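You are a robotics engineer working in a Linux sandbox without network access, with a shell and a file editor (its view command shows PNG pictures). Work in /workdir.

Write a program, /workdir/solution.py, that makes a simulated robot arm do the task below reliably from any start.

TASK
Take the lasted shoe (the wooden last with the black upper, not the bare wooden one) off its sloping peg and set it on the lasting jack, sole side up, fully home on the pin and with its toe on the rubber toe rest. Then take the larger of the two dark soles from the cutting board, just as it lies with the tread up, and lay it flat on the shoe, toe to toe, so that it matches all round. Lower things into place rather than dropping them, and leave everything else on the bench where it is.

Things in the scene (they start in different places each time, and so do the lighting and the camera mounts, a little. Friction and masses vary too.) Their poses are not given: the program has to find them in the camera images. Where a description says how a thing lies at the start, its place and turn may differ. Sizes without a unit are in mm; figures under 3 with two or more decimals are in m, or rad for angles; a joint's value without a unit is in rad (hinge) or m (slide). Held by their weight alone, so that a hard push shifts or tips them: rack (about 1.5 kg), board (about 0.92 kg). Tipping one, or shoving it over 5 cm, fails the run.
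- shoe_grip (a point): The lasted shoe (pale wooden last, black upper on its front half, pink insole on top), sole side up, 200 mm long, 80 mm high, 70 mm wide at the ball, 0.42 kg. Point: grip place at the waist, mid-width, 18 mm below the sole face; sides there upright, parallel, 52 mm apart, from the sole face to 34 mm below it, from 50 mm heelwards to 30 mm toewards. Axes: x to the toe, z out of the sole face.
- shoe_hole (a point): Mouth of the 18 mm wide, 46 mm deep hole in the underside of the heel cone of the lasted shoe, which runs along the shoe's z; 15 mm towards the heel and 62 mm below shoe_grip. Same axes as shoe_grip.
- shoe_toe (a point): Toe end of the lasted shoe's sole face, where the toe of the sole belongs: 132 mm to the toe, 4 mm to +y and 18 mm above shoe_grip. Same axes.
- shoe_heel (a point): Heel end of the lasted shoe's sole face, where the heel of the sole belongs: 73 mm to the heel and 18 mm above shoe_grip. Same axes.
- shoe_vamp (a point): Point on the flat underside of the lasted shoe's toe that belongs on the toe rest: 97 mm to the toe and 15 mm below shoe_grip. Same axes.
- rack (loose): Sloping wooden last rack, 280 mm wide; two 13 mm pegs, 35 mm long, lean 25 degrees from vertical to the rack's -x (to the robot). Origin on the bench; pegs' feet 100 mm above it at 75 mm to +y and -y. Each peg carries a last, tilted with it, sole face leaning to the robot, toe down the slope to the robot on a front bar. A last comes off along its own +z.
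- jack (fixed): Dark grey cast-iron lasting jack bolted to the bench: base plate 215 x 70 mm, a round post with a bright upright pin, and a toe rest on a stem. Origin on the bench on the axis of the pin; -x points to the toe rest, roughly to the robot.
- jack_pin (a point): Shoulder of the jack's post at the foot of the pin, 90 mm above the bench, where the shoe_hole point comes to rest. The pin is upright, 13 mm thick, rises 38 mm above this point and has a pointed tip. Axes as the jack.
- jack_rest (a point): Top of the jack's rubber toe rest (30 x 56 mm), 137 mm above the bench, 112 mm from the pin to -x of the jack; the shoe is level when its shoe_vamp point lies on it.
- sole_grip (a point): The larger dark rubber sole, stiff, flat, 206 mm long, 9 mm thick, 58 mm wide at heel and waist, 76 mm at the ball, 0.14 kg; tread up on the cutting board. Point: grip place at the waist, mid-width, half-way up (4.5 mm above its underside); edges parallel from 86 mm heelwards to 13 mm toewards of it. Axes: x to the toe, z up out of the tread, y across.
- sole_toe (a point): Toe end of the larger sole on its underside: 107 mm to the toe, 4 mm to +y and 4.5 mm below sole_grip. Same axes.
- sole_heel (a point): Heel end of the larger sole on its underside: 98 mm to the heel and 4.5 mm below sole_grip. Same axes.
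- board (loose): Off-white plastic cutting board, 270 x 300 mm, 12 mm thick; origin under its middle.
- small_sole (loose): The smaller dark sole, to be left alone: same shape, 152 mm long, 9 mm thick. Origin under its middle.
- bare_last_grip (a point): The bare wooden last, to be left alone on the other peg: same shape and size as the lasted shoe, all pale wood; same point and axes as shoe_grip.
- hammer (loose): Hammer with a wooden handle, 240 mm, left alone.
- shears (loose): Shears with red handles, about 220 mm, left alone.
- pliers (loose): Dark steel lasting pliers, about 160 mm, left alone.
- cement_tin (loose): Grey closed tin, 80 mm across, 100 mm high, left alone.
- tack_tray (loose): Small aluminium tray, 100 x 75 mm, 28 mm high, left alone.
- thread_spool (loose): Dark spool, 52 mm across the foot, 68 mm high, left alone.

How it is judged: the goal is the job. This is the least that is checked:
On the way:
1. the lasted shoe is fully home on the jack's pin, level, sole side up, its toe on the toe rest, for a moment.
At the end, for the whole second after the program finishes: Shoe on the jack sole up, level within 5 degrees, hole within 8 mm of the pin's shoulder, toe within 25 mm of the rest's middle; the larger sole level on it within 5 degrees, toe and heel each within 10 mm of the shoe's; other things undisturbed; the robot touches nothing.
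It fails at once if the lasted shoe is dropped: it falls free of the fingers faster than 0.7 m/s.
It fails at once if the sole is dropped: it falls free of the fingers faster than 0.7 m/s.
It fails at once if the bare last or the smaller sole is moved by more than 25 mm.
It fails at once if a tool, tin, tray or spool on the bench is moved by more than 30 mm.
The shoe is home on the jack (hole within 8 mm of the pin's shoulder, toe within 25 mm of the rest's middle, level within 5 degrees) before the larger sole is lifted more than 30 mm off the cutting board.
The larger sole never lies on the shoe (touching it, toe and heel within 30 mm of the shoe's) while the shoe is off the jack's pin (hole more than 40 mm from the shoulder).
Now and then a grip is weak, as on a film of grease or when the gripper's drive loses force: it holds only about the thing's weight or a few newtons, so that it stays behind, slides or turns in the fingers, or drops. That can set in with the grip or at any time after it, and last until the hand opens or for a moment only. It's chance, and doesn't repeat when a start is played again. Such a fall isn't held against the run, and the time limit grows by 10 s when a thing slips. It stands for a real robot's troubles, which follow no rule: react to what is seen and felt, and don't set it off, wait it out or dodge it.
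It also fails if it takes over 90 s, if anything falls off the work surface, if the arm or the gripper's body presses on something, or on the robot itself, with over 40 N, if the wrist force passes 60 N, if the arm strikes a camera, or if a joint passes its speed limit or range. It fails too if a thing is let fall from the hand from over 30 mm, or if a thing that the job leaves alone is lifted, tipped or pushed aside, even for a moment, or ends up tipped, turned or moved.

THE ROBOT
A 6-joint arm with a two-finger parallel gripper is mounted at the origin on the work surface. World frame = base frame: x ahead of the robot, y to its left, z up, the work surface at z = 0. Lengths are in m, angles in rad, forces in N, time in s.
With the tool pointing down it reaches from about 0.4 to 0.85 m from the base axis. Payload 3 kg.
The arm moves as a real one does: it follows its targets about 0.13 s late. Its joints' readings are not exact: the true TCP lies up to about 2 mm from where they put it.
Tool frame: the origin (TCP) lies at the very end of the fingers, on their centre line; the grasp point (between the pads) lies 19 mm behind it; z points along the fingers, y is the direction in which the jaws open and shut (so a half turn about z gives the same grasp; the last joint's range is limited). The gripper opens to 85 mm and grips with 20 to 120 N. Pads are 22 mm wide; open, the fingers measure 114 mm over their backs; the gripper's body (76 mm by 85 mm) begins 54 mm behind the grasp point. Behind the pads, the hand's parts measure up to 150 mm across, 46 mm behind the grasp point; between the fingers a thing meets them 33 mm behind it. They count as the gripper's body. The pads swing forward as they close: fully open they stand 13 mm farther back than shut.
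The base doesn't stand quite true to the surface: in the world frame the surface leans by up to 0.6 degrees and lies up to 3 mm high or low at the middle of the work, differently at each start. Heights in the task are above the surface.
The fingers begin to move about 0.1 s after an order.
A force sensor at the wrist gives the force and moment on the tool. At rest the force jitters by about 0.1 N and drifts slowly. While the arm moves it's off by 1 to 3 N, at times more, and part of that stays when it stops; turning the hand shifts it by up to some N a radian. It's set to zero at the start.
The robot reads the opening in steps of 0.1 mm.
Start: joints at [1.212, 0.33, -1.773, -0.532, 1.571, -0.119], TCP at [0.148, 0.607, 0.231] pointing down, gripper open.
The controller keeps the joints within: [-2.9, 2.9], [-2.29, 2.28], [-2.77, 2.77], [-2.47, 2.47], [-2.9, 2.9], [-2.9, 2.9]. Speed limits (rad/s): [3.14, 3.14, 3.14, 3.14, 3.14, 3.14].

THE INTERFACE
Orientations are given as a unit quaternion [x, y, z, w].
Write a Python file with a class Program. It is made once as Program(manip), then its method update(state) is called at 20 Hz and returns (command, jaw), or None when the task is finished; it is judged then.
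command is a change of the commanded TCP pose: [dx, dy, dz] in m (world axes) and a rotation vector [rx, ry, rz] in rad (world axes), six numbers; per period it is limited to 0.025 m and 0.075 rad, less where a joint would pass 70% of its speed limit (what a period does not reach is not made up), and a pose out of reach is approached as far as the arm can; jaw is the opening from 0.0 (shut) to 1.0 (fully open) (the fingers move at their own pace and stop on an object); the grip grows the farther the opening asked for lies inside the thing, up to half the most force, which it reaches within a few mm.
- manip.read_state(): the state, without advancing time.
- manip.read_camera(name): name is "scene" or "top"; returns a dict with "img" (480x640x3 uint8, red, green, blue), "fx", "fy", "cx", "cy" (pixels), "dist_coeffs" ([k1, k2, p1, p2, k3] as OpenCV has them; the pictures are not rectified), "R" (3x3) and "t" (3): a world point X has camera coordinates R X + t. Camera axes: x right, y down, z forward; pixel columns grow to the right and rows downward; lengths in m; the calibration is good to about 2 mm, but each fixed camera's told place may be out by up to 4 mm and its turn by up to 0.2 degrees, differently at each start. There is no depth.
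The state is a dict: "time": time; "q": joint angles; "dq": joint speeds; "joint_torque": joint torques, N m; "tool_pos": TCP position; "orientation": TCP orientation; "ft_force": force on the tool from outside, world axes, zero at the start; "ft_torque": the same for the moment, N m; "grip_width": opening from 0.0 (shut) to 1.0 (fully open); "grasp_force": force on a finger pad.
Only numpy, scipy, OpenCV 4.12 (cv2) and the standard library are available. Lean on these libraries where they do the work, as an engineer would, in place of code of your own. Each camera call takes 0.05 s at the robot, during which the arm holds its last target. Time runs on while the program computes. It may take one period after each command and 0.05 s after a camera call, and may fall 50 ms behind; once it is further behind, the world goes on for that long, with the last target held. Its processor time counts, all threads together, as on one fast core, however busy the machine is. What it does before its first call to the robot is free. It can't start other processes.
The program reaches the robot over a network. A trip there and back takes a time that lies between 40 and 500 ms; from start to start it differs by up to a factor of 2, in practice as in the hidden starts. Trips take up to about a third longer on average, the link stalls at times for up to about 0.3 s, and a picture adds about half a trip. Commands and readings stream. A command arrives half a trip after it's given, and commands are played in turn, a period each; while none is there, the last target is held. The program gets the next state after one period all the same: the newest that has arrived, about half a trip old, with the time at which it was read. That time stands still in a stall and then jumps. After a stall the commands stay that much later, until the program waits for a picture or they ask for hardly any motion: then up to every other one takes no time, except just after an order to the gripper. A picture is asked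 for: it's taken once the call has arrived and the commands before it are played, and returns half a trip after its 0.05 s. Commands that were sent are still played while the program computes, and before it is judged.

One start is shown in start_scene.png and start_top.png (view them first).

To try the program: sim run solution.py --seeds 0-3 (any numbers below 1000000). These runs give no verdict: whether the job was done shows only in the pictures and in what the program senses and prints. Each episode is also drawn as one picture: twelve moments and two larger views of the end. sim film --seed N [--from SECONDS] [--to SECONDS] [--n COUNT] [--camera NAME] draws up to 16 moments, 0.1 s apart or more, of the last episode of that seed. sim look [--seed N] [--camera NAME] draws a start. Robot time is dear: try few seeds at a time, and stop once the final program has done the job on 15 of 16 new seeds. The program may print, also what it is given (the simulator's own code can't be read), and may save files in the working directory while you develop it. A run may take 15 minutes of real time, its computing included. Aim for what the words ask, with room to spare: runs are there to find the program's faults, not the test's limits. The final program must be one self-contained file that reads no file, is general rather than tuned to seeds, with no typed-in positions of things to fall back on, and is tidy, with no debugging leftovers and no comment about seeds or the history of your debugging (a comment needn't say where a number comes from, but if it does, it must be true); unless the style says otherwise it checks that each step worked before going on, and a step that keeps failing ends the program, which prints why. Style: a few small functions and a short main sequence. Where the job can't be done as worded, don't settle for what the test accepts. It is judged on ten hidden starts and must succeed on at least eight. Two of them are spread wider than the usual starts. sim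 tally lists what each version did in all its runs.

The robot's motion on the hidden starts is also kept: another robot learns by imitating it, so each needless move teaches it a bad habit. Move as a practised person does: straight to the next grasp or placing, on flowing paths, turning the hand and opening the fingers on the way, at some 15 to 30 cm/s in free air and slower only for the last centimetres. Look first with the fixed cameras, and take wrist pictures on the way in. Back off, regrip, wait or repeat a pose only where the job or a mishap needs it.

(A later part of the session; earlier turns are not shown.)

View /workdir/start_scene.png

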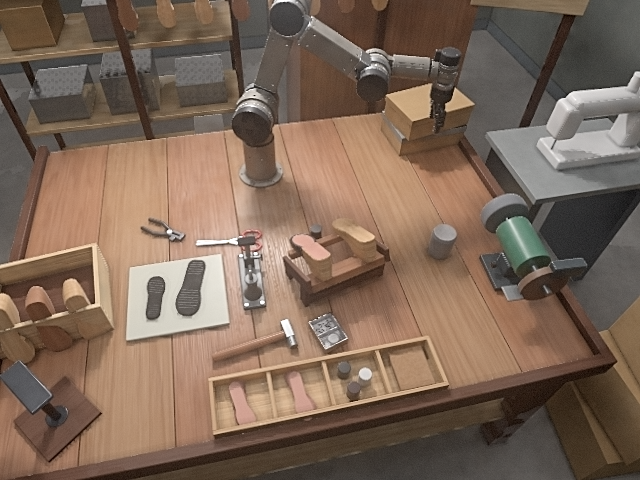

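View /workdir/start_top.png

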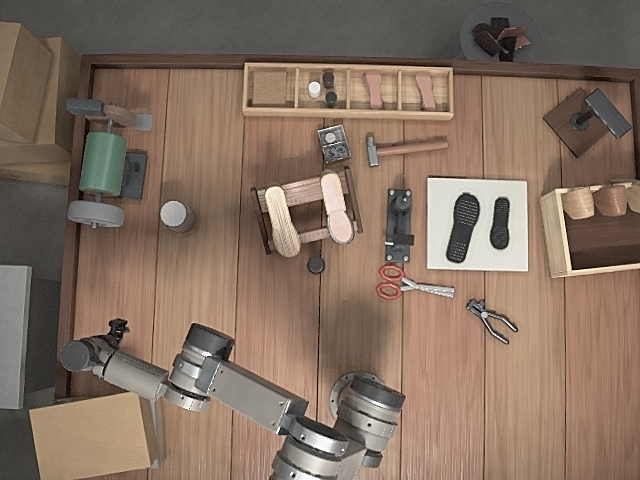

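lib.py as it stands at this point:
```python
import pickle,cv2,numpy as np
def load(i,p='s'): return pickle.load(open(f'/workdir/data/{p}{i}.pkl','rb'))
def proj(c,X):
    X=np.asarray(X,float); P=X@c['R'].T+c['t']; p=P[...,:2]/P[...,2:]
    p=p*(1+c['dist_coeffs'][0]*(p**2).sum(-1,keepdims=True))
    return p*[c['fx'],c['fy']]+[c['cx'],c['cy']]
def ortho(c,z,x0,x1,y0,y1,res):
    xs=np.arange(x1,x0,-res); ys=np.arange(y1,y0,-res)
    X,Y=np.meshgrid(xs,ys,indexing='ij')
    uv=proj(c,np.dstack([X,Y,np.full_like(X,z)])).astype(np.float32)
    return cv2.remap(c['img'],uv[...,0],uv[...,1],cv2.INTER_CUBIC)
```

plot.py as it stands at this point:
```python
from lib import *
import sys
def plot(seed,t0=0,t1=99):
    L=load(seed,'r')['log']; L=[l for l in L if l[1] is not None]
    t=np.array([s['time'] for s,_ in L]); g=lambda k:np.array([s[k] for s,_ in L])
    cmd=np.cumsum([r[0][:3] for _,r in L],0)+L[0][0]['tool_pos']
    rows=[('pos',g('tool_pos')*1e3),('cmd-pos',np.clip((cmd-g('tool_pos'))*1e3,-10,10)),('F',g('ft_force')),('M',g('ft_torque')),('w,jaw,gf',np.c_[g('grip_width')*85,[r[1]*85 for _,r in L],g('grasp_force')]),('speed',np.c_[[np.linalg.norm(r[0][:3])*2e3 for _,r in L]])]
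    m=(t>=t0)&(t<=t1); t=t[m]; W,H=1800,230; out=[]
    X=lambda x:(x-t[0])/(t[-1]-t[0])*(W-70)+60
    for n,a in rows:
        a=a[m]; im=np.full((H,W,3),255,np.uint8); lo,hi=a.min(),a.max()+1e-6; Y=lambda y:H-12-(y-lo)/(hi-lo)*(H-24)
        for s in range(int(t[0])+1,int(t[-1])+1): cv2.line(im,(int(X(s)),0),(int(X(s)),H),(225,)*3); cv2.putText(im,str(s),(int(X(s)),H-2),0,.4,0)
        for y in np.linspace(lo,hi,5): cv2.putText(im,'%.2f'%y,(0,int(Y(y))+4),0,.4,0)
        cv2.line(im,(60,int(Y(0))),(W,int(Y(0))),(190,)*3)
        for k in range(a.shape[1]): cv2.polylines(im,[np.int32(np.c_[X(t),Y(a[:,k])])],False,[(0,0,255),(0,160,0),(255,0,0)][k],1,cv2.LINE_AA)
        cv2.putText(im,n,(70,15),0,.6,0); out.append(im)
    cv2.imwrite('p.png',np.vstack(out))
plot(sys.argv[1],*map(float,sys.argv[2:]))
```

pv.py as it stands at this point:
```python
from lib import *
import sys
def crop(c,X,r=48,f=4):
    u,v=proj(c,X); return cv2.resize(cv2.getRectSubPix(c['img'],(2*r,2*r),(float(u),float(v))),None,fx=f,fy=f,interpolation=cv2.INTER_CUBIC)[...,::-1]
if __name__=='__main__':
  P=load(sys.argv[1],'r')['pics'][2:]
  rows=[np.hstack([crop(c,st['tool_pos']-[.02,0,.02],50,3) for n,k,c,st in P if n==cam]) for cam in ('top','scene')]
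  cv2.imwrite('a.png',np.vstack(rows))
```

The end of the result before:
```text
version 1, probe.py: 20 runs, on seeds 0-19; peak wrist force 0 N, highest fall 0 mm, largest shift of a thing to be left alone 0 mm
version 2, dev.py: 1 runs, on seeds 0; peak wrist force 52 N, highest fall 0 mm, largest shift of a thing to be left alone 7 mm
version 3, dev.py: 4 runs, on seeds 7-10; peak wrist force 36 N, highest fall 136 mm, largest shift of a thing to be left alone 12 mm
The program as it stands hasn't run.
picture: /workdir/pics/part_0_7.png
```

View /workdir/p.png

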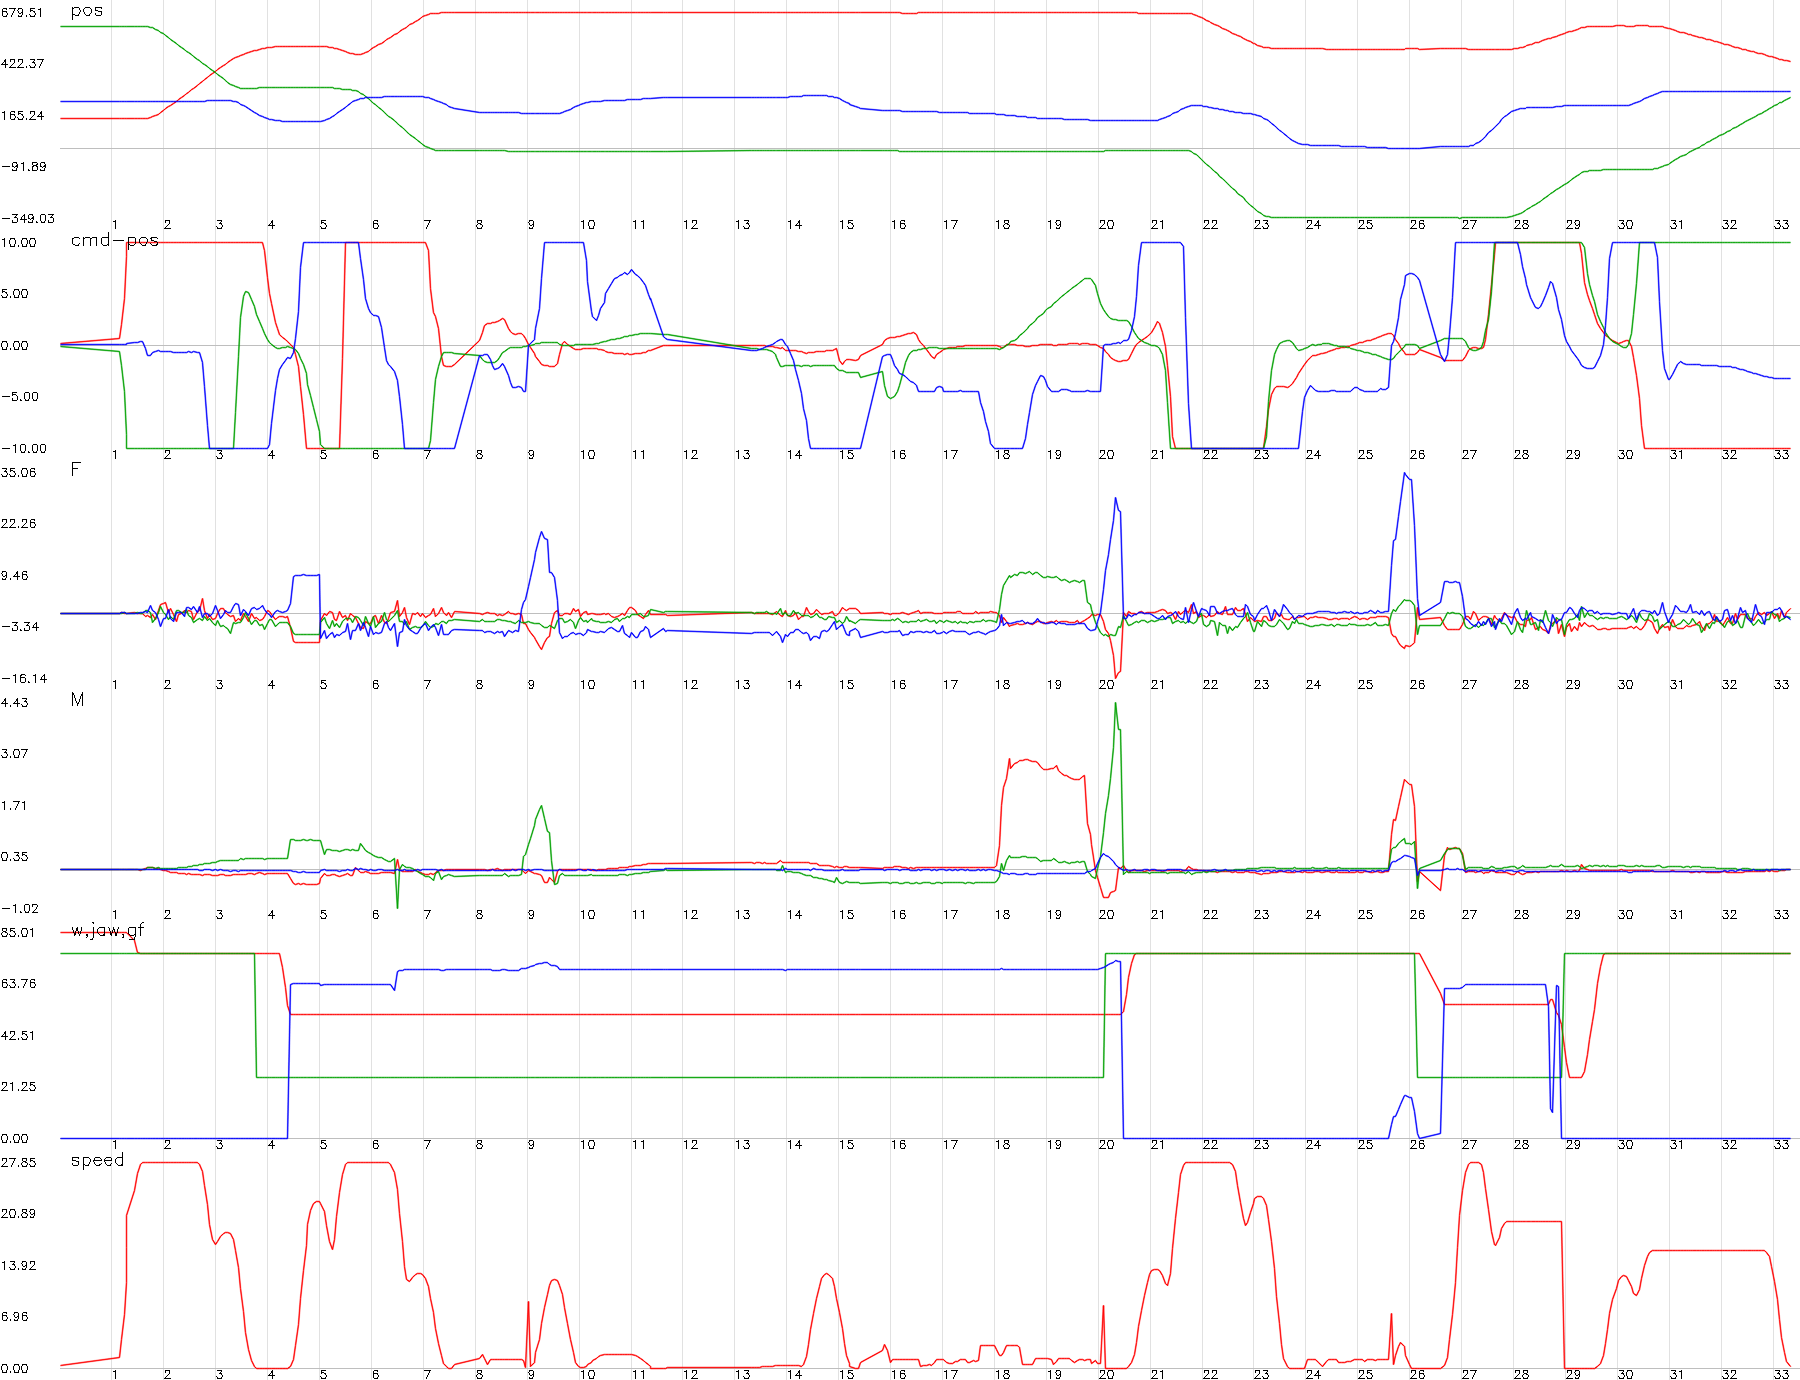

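```bash
cd /workdir; cat > dump.py <<'E'
from lib import *
import sys
np.set_printoptions(precision=2,suppress=True,linewidth=200)
L=load(sys.argv[1],'r')['log'];c=L[0][0]['tool_pos'].copy();T=list(map(float,sys.argv[2:]))
for s,r in L[:-1]:
  c+=r[0][:3];t=s['time']
  if any(a<t<b for a,b in zip(T[::2],T[1::2])): print('%.2f'%t,c*1e3,s['tool_pos']*1e3,s['ft_force'],s['ft_torque'],'%.1f %.1f'%(s['grip_width']*85,s['grasp_force']),round(r[1]*85))
E
python3 dump.py 7 6.2 6.7 17.9 20.6 25.4 27.1 28.4 29; python3 plot.py 8; python3 pv.py 8
```

View /workdir/p.png

View /workdir/pics/part_0_7.png

```text
6.24 [617.46  64.83 255.41] [532.91 180.15 255.63] [-2.35  0.04 -2.53] [-0.09  0.27 -0.02] 51.1 63.2 25
6.29 [625.71  53.62 255.41] [541.33 169.01 256.95] [-2.66 -1.67 -2.14] [-0.07  0.24 -0.01] 51.1 63.3 25
6.33 [633.96  42.4  255.41] [548.21 159.67 257.32] [-1.26 -1.99 -3.6 ] [-0.08  0.22 -0.02] 51.1 63.3 25
6.37 [642.11  31.32 255.34] [553.7  152.19 257.42] [ 0.04 -1.61 -4.33] [-0.07  0.22 -0.01] 51.1 63.3 25
6.44 [649.92  20.69 255.  ] [566.12 135.37 257.59] [ 0.34 -0.72 -2.63] [-0.1   0.3  -0.01] 51.1 60.9 25
6.49 [657.04  11.01 254.13] [574.35 124.17 257.54] [ 3.22  0.75 -8.31] [ 0.26 -1.02 -0.01] 50.9 68.6 25
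6.53 [663.14   2.72 252.46] [581.18 114.83 257.45] [-0.9  -2.05 -4.73] [-0.01 -0.01 -0.02] 50.9 69.3 25
6.59 [667.95  -3.82 249.8 ] [590.88 101.73 257.56] [ 0.07 -2.1  -4.63] [-0.05  0.12 -0.02] 50.9 69.3 25
6.63 [671.38  -8.49 246.08] [597.79  92.45 257.6 ] [ 1.41 -2.89 -1.64] [-0.06  0.09 -0.01] 50.9 69.3 25
6.67 [673.54 -11.42 241.36] [603.3   85.09 257.62] [-1.2  -2.13 -2.98] [-0.05  0.06 -0.02] 50.9 69.3 25
17.93 [675.43 -18.8  161.48] [675.48 -18.42 171.04] [ 0.36 -1.88 -4.7 ] [ 0.06 -0.35 -0.  ] 50.9 69.3 25
17.99 [675.43 -18.8  159.98] [675.48 -18.42 170.5 ] [ 0.2  -2.15 -4.3 ] [ 0.06 -0.35 -0.02] 50.9 69.3 25
18.04 [675.43 -18.8  158.73] [675.49 -18.42 169.98] [ 0.24 -2.23 -4.09] [ 0.11 -0.32 -0.02] 50.9 69.3 25
18.09 [675.43 -18.77 157.91] [675.55 -18.38 169.16] [-0.61  0.8  -3.16] [ 0.64 -0.18 -0.04] 50.9 69.6 25
18.13 [675.41 -18.65 157.07] [675.63 -18.3  168.32] [-2.33  4.71 -0.35] [ 1.71  0.16 -0.08] 50.9 69.9 25
18.18 [675.41 -18.48 156.01] [675.64 -18.27 167.26] [-1.04  6.73 -3.12] [ 2.18 -0.03 -0.09] 50.9 69.6 25
18.24 [675.39 -18.27 154.51] [675.35 -18.2  164.98] [-2.1   7.98 -2.32] [ 2.41  0.25 -0.11] 50.9 69.6 25
18.29 [675.35 -18.03 153.01] [675.26 -18.15 163.4 ] [-3.3   9.42 -2.72] [ 2.94  0.36 -0.12] 50.9 69.6 25
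18.32 [675.31 -17.81 151.51] [675.26 -18.1  162.65] [-3.16  8.75 -2.62] [ 2.68  0.32 -0.12] 50.9 69.6 25
18.39 [675.28 -17.56 150.01] [675.26 -18.02 160.55] [-2.77  9.67 -2.25] [ 2.81  0.31 -0.1 ] 50.9 69.6 25
18.44 [675.25 -17.32 148.51] [675.26 -18.   159.39] [-2.7   9.42 -2.04] [ 2.84  0.31 -0.13] 50.9 69.6 25
18.49 [675.22 -17.07 147.14] [675.26 -17.98 158.39] [-2.74  9.99 -2.13] [ 2.88  0.33 -0.12] 50.9 69.6 25
18.54 [675.19 -16.81 147.14] [675.27 -17.96 157.39] [-2.86 10.18 -1.9 ] [ 2.89  0.36 -0.12] 50.9 69.6 25
18.59 [675.17 -16.56 147.14] [675.28 -17.95 156.22] [-2.55  9.79 -2.49] [ 2.9   0.34 -0.11] 50.9 69.6 25
18.64 [675.15 -16.3  147.14] [675.25 -17.94 154.88] [-2.27 10.01 -2.4 ] [ 2.9   0.31 -0.11] 50.9 69.6 25
18.68 [675.12 -16.04 147.14] [675.22 -17.93 153.68] [-2.72 10.27 -2.52] [ 2.89  0.31 -0.14] 50.9 69.6 25
18.74 [675.09 -15.79 147.14] [675.17 -17.92 151.96] [-2.77  9.63 -2.59] [ 2.86  0.31 -0.12] 50.9 69.6 25
18.79 [675.07 -15.54 146.54] [675.13 -17.92 150.48] [-2.44 10.02 -2.19] [ 2.85  0.31 -0.12] 50.9 69.6 25
18.82 [675.05 -15.28 145.94] [675.09 -17.92 149.53] [-2.    9.99 -1.46] [ 2.83  0.28 -0.11] 50.9 69.6 25
18.88 [675.04 -15.04 145.34] [675.   -17.92 148.31] [-2.19  9.37 -2.31] [ 2.71  0.22 -0.12] 50.9 69.6 25
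18.94 [675.01 -14.82 144.74] [674.97 -17.92 147.77] [-2.6   8.94 -2.24] [ 2.66  0.24 -0.11] 50.9 69.6 25
18.99 [674.99 -14.59 144.14] [674.96 -17.91 147.59] [-2.55  8.96 -2.67] [ 2.66  0.25 -0.11] 50.9 69.6 25
19.02 [674.97 -14.36 143.54] [674.95 -17.91 147.55] [-2.29  8.99 -2.71] [ 2.65  0.23 -0.12] 50.9 69.6 25
19.09 [674.95 -14.13 143.01] [674.94 -17.91 147.51] [-2.19  8.9  -2.41] [ 2.67  0.25 -0.11] 50.9 69.5 25
19.13 [674.93 -13.9  142.97] [674.94 -17.91 147.47] [-2.36  8.83 -2.46] [ 2.68  0.3  -0.12] 50.9 69.5 25
19.19 [674.92 -13.67 142.58] [674.97 -17.91 147.08] [-1.96  9.08 -2.79] [ 2.76  0.23 -0.1 ] 50.9 69.6 25
19.23 [674.91 -13.45 142.01] [674.91 -17.91 146.51] [-2.24  8.65 -2.45] [ 2.63  0.2  -0.11] 50.9 69.6 25
19.29 [674.89 -13.24 141.41] [674.84 -17.91 145.76] [-2.22  8.01 -2.65] [ 2.55  0.19 -0.11] 50.9 69.5 25
19.34 [674.88 -13.03 140.81] [674.81 -17.91 145.15] [-2.01  8.36 -2.6 ] [ 2.49  0.2  -0.1 ] 50.9 69.6 25
19.39 [674.87 -12.82 140.21] [674.78 -17.91 144.55] [-2.09  8.03 -2.87] [ 2.48  0.18 -0.11] 50.9 69.6 25
19.44 [674.85 -12.63 139.61] [674.75 -17.91 144.01] [-2.26  7.68 -2.84] [ 2.42  0.16 -0.1 ] 50.9 69.6 25
19.49 [674.83 -12.43 139.12] [674.72 -17.91 143.62] [-2.33  7.76 -2.92] [ 2.4   0.18 -0.1 ] 50.9 69.6 25
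19.53 [674.81 -12.22 138.84] [674.71 -17.91 143.34] [-2.3   8.1  -2.85] [ 2.39  0.19 -0.09] 50.9 69.6 25
19.59 [674.8  -12.02 138.37] [674.7  -17.91 142.87] [-1.97  7.81 -2.69] [ 2.39  0.2  -0.11] 50.9 69.6 25
19.64 [674.77 -11.82 137.86] [674.68 -17.91 142.36] [-2.63  7.65 -2.71] [ 2.38  0.18 -0.09] 50.9 69.6 25
19.69 [674.76 -11.61 137.3 ] [674.66 -17.9  141.8 ] [-2.21  8.17 -2.68] [ 2.47  0.21 -0.1 ] 50.9 69.6 25
19.73 [674.75 -11.4  136.8 ] [674.63 -17.89 141.3 ] [-1.97  8.19 -2.69] [ 2.5  0.2 -0.1] 50.9 69.6 25
19.79 [674.75 -11.33 136.2 ] [674.64 -17.75 140.64] [-1.43  2.68 -3.82] [ 1.22 -0.05 -0.05] 50.9 69.5 25
19.84 [674.75 -11.27 135.62] [674.66 -17.69 140.12] [-0.83  2.17 -4.27] [ 0.93 -0.14 -0.05] 50.9 69.5 25
19.88 [674.75 -11.25 135.32] [674.66 -17.63 139.82] [-0.33  0.83 -4.28] [ 0.66 -0.2  -0.02] 50.9 69.4 25
19.94 [674.75 -11.25 134.8 ] [674.73 -17.04 139.3 ] [-0.5  -2.31 -4.05] [-0.02 -0.24  0.03] 50.9 69.4 25
19.99 [674.75 -11.25 134.49] [674.83 -16.23 138.99] [-0.36 -3.33 -2.06] [-0.22  0.04  0.15] 50.9 69.5 25
20.04 [674.75 -11.29 134.21] [674.97 -15.33 138.71] [-0.38 -4.91  0.02] [-0.47  0.34  0.31] 50.9 69.8 25
20.09 [674.75 -11.29 138.45] [675.1  -14.74 138.45] [-2.12 -5.56  5.88] [-0.73  0.97  0.43] 50.9 70.6 25
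20.14 [674.75 -11.29 138.45] [675.37 -14.44 138.42] [-4.08 -5.37 10.47] [-0.75  1.49  0.37] 50.9 71.0 76
20.19 [674.75 -11.29 138.45] [675.67 -14.08 138.4 ] [-5.05 -5.77 14.54] [-0.73  1.95  0.35] 50.9 71.5 76
20.24 [674.75 -11.29 138.45] [675.93 -13.87 138.37] [-6.91 -5.34 18.31] [-0.61  2.42  0.3 ] 50.9 72.0 76
20.29 [674.75 -11.29 138.45] [676.16 -13.76 138.34] [-10.67  -5.55  23.04] [-0.59  3.23  0.22] 50.9 72.5 76
20.33 [674.75 -11.29 138.45] [676.25 -13.74 138.3 ] [-16.14  -5.55  28.73] [-0.54  4.43  0.14] 50.9 73.1 76
20.39 [674.75 -11.29 138.45] [676.34 -13.7  138.25] [-14.79  -3.3   25.42] [0.05 3.71 0.04] 50.9 72.9 76
20.43 [674.75 -11.29 138.45] [676.34 -13.7  138.25] [-14.63  -3.51  25.16] [0.03 3.69 0.03] 50.9 72.9 76
20.49 [674.75 -11.29 138.45] [676.22 -13.66 138.02] [ 0.22 -0.63 -1.26] [ 0.12 -0.13 -0.02] 52.3 0.0 76
20.54 [674.75 -11.29 138.45] [676.21 -13.64 138.03] [-0.81 -2.11 -1.43] [-0.03 -0.05 -0.01] 59.1 0.0 76
20.59 [674.75 -11.29 138.52] [676.14 -13.58 137.99] [ 0.28 -3.18 -0.34] [-0.07 -0.08 -0.02] 66.2 0.0 76
25.44 [ 494.02 -348.36   -2.34] [ 493.16 -347.2     1.87] [-0.85 -2.98  0.05] [-0.07  0.02 -0.03] 76.0 0.0 76
25.48 [ 494.02 -348.36   -2.94] [ 493.08 -347.13    1.35] [-0.96 -3.06  0.12] [-0.07  0.03 -0.04] 76.0 0.0 76
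25.52 [ 494.02 -348.36   -3.54] [ 493.   -347.06    0.83] [-0.97 -2.92  0.43] [-0.06  0.03 -0.03] 76.0 0.0 76
25.59 [ 494.02 -348.36   -4.14] [ 492.87 -346.94   -0.02] [-1.01 -3.17  0.48] [-0.06  0.03 -0.03] 76.0 0.0 76
25.64 [ 494.02 -348.36   -0.48] [ 492.89 -346.93   -0.48] [-5.08 -0.08 11.93] [0.93 0.53 0.17] 76.0 5.8 76
25.69 [ 494.02 -348.36   -0.24] [ 493.11 -347.09   -0.54] [-5.73  0.88 17.91] [1.33 0.59 0.22] 76.0 8.9 76
25.73 [ 494.02 -348.36    0.6 ] [ 493.48 -347.35   -0.53] [-5.84  0.27 18.31] [1.29 0.58 0.22] 76.0 9.0 76
25.78 [ 494.02 -348.36    2.06] [ 493.89 -347.64   -0.58] [-7.23  1.72 23.88] [1.66 0.69 0.27] 76.0 11.8 76
25.82 [ 494.02 -348.36    3.75] [ 494.22 -347.86   -0.62] [-8.18  2.02 27.83] [1.9  0.75 0.3 ] 76.0 14.0 76
25.89 [ 494.02 -348.36    5.21] [ 494.74 -348.21   -0.68] [-8.87  3.32 35.06] [2.37 0.82 0.37] 76.0 17.5 76
25.93 [ 494.02 -348.36    6.06] [ 494.94 -348.39   -0.67] [-8.13  3.14 34.41] [2.35 0.69 0.37] 76.0 17.3 76
25.99 [ 494.02 -348.36    6.29] [ 494.95 -348.4    -0.65] [-8.28  3.04 33.12] [2.26 0.69 0.34] 76.0 16.6 76
26.02 [ 494.02 -348.36    6.29] [ 494.95 -348.4    -0.65] [-8.07  2.9  33.3 ] [2.25 0.67 0.32] 76.0 16.6 76
26.09 [ 494.02 -348.36    6.29] [ 494.94 -348.43   -0.53] [-7.29  1.97 21.66] [1.66 0.75 0.3 ] 76.0 10.8 76
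26.14 [ 494.02 -348.36    6.29] [ 494.79 -348.34   -0.3 ] [ 1.46 -5.27  3.58] [-0.31 -0.49 -0.16] 76.0 1.8 25
26.19 [ 494.02 -348.36    6.29] [ 494.46 -348.05    0.02] [-1.59 -3.02 -0.67] [-0.06  0.04 -0.03] 76.0 0.0 25
26.60 [ 494.02 -348.36    6.29] [ 495.23 -348.82    7.23] [-1.05 -3.1   2.55] [-0.56  0.24 -0.03] 59.7 1.9 25
26.67 [ 494.02 -348.36    6.45] [ 495.54 -349.02    8.02] [-3.2  -1.3   7.89] [0.38 0.42 0.01] 55.2 61.6 25
26.73 [ 494.02 -348.36    7.18] [ 495.55 -349.03    8.07] [-4.04  0.02  7.86] [0.57 0.53 0.02] 55.0 61.6 25
26.77 [ 494.02 -348.36    9.08] [ 495.55 -349.03    8.07] [-4.17 -0.13  7.7 ] [0.54 0.57 0.01] 55.0 61.6 25
26.82 [ 494.02 -348.36   12.72] [ 495.55 -349.03    8.07] [-4.19  0.08  7.67] [0.55 0.55 0.01] 55.0 61.6 25
26.88 [ 494.02 -348.36   18.52] [ 495.55 -349.03    8.07] [-4.13 -0.09  7.74] [0.57 0.57 0.01] 55.0 61.6 25
26.93 [ 494.02 -348.36   26.64] [ 495.55 -349.03    8.07] [-4.11  0.    7.7 ] [0.56 0.56 0.02] 55.0 61.6 25
26.97 [ 494.02 -348.36   36.93] [ 495.55 -349.03    8.07] [-4.19 -0.05  7.61] [0.55 0.57 0.01] 55.0 61.6 25
27.02 [ 494.02 -348.36   48.96] [ 495.55 -349.02    8.1 ] [-2.95 -0.93  4.09] [0.43 0.36 0.01] 54.9 62.2 25
27.07 [ 494.02 -348.36   62.14] [ 495.15 -348.68    8.18] [-0.84 -3.26 -1.3 ] [-0.09  0.   -0.04] 54.9 63.4 25
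28.43 [ 567.   -196.78  207.47] [ 525.19 -280.96  203.83] [-4.2  -2.38 -1.37] [-0.06  0.06 -0.06] 54.9 63.5 25
28.48 [ 571.3  -187.87  207.84] [ 529.6  -272.18  204.29] [-3.64 -4.21 -1.75] [-0.07  0.06 -0.05] 54.9 63.5 25
28.52 [ 575.59 -178.95  208.21] [ 533.15 -264.75  204.47] [-3.33 -1.69 -1.85] [-0.06  0.05 -0.04] 54.9 63.5 25
28.56 [ 579.88 -170.03  208.57] [ 536.57 -257.23  204.48] [-3.97 -2.29 -1.89] [-0.05  0.05 -0.05] 54.9 63.5 25
28.62 [ 584.18 -161.12  208.94] [ 541.12 -246.58  204.17] [-4.32  0.52 -3.7 ] [-0.05  0.06 -0.05] 54.9 63.5 25
28.68 [ 588.47 -152.2   209.31] [ 545.41 -235.8   203.7 ] [-5.18 -1.77 -4.99] [-0.04  0.08 -0.05] 55.2 54.1 25
28.72 [ 592.76 -143.28  209.68] [ 548.47 -228.12  203.55] [-3.05 -2.32 -3.48] [-0.05  0.1  -0.06] 57.0 12.0 25
28.75 [ 597.06 -134.37  210.04] [ 551.29 -222.2   204.02] [-2.56 -3.4  -0.38] [-0.06  0.08 -0.05] 57.1 10.5 25
28.82 [ 601.35 -125.45  210.41] [ 557.92 -209.04  205.78] [-1.72 -1.08 -2.6 ] [-0.04  0.08 -0.05] 51.8 62.8 25
28.88 [ 605.64 -116.53  210.78] [ 562.41 -200.3   207.3 ] [-5.09 -1.68 -1.74] [-0.04  0.08 -0.05] 50.7 62.5 25
28.92 [ 609.94 -107.62  211.14] [ 566.1  -193.01  208.65] [-2.96 -1.63 -1.58] [-0.03  0.14 -0.06] 46.7 0.0 25
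28.98 [ 609.94 -107.62  211.14] [ 571.53 -182.87  210.24] [-5.92 -5.34  0.2 ] [-0.06  0.09 -0.05] 37.6 0.0 76
Traceback (most recent call last):
  File "/workdir/pv.py", line 7, in <module>
    rows=[np.hstack([crop(c,st['tool_pos']-[.02,0,.02],50,3) for n,k,c,st in P if n==cam]) for cam in ('top','scene')]
          ~~~~~~~~~^^^^^^^^^^^^^^^^^^^^^^^^^^^^^^^^^^^^^^^^^^^^^^^^^^^^^^^^^^^^^^^^^^^^^^^
ValueError: need at least one array to concatenate
```

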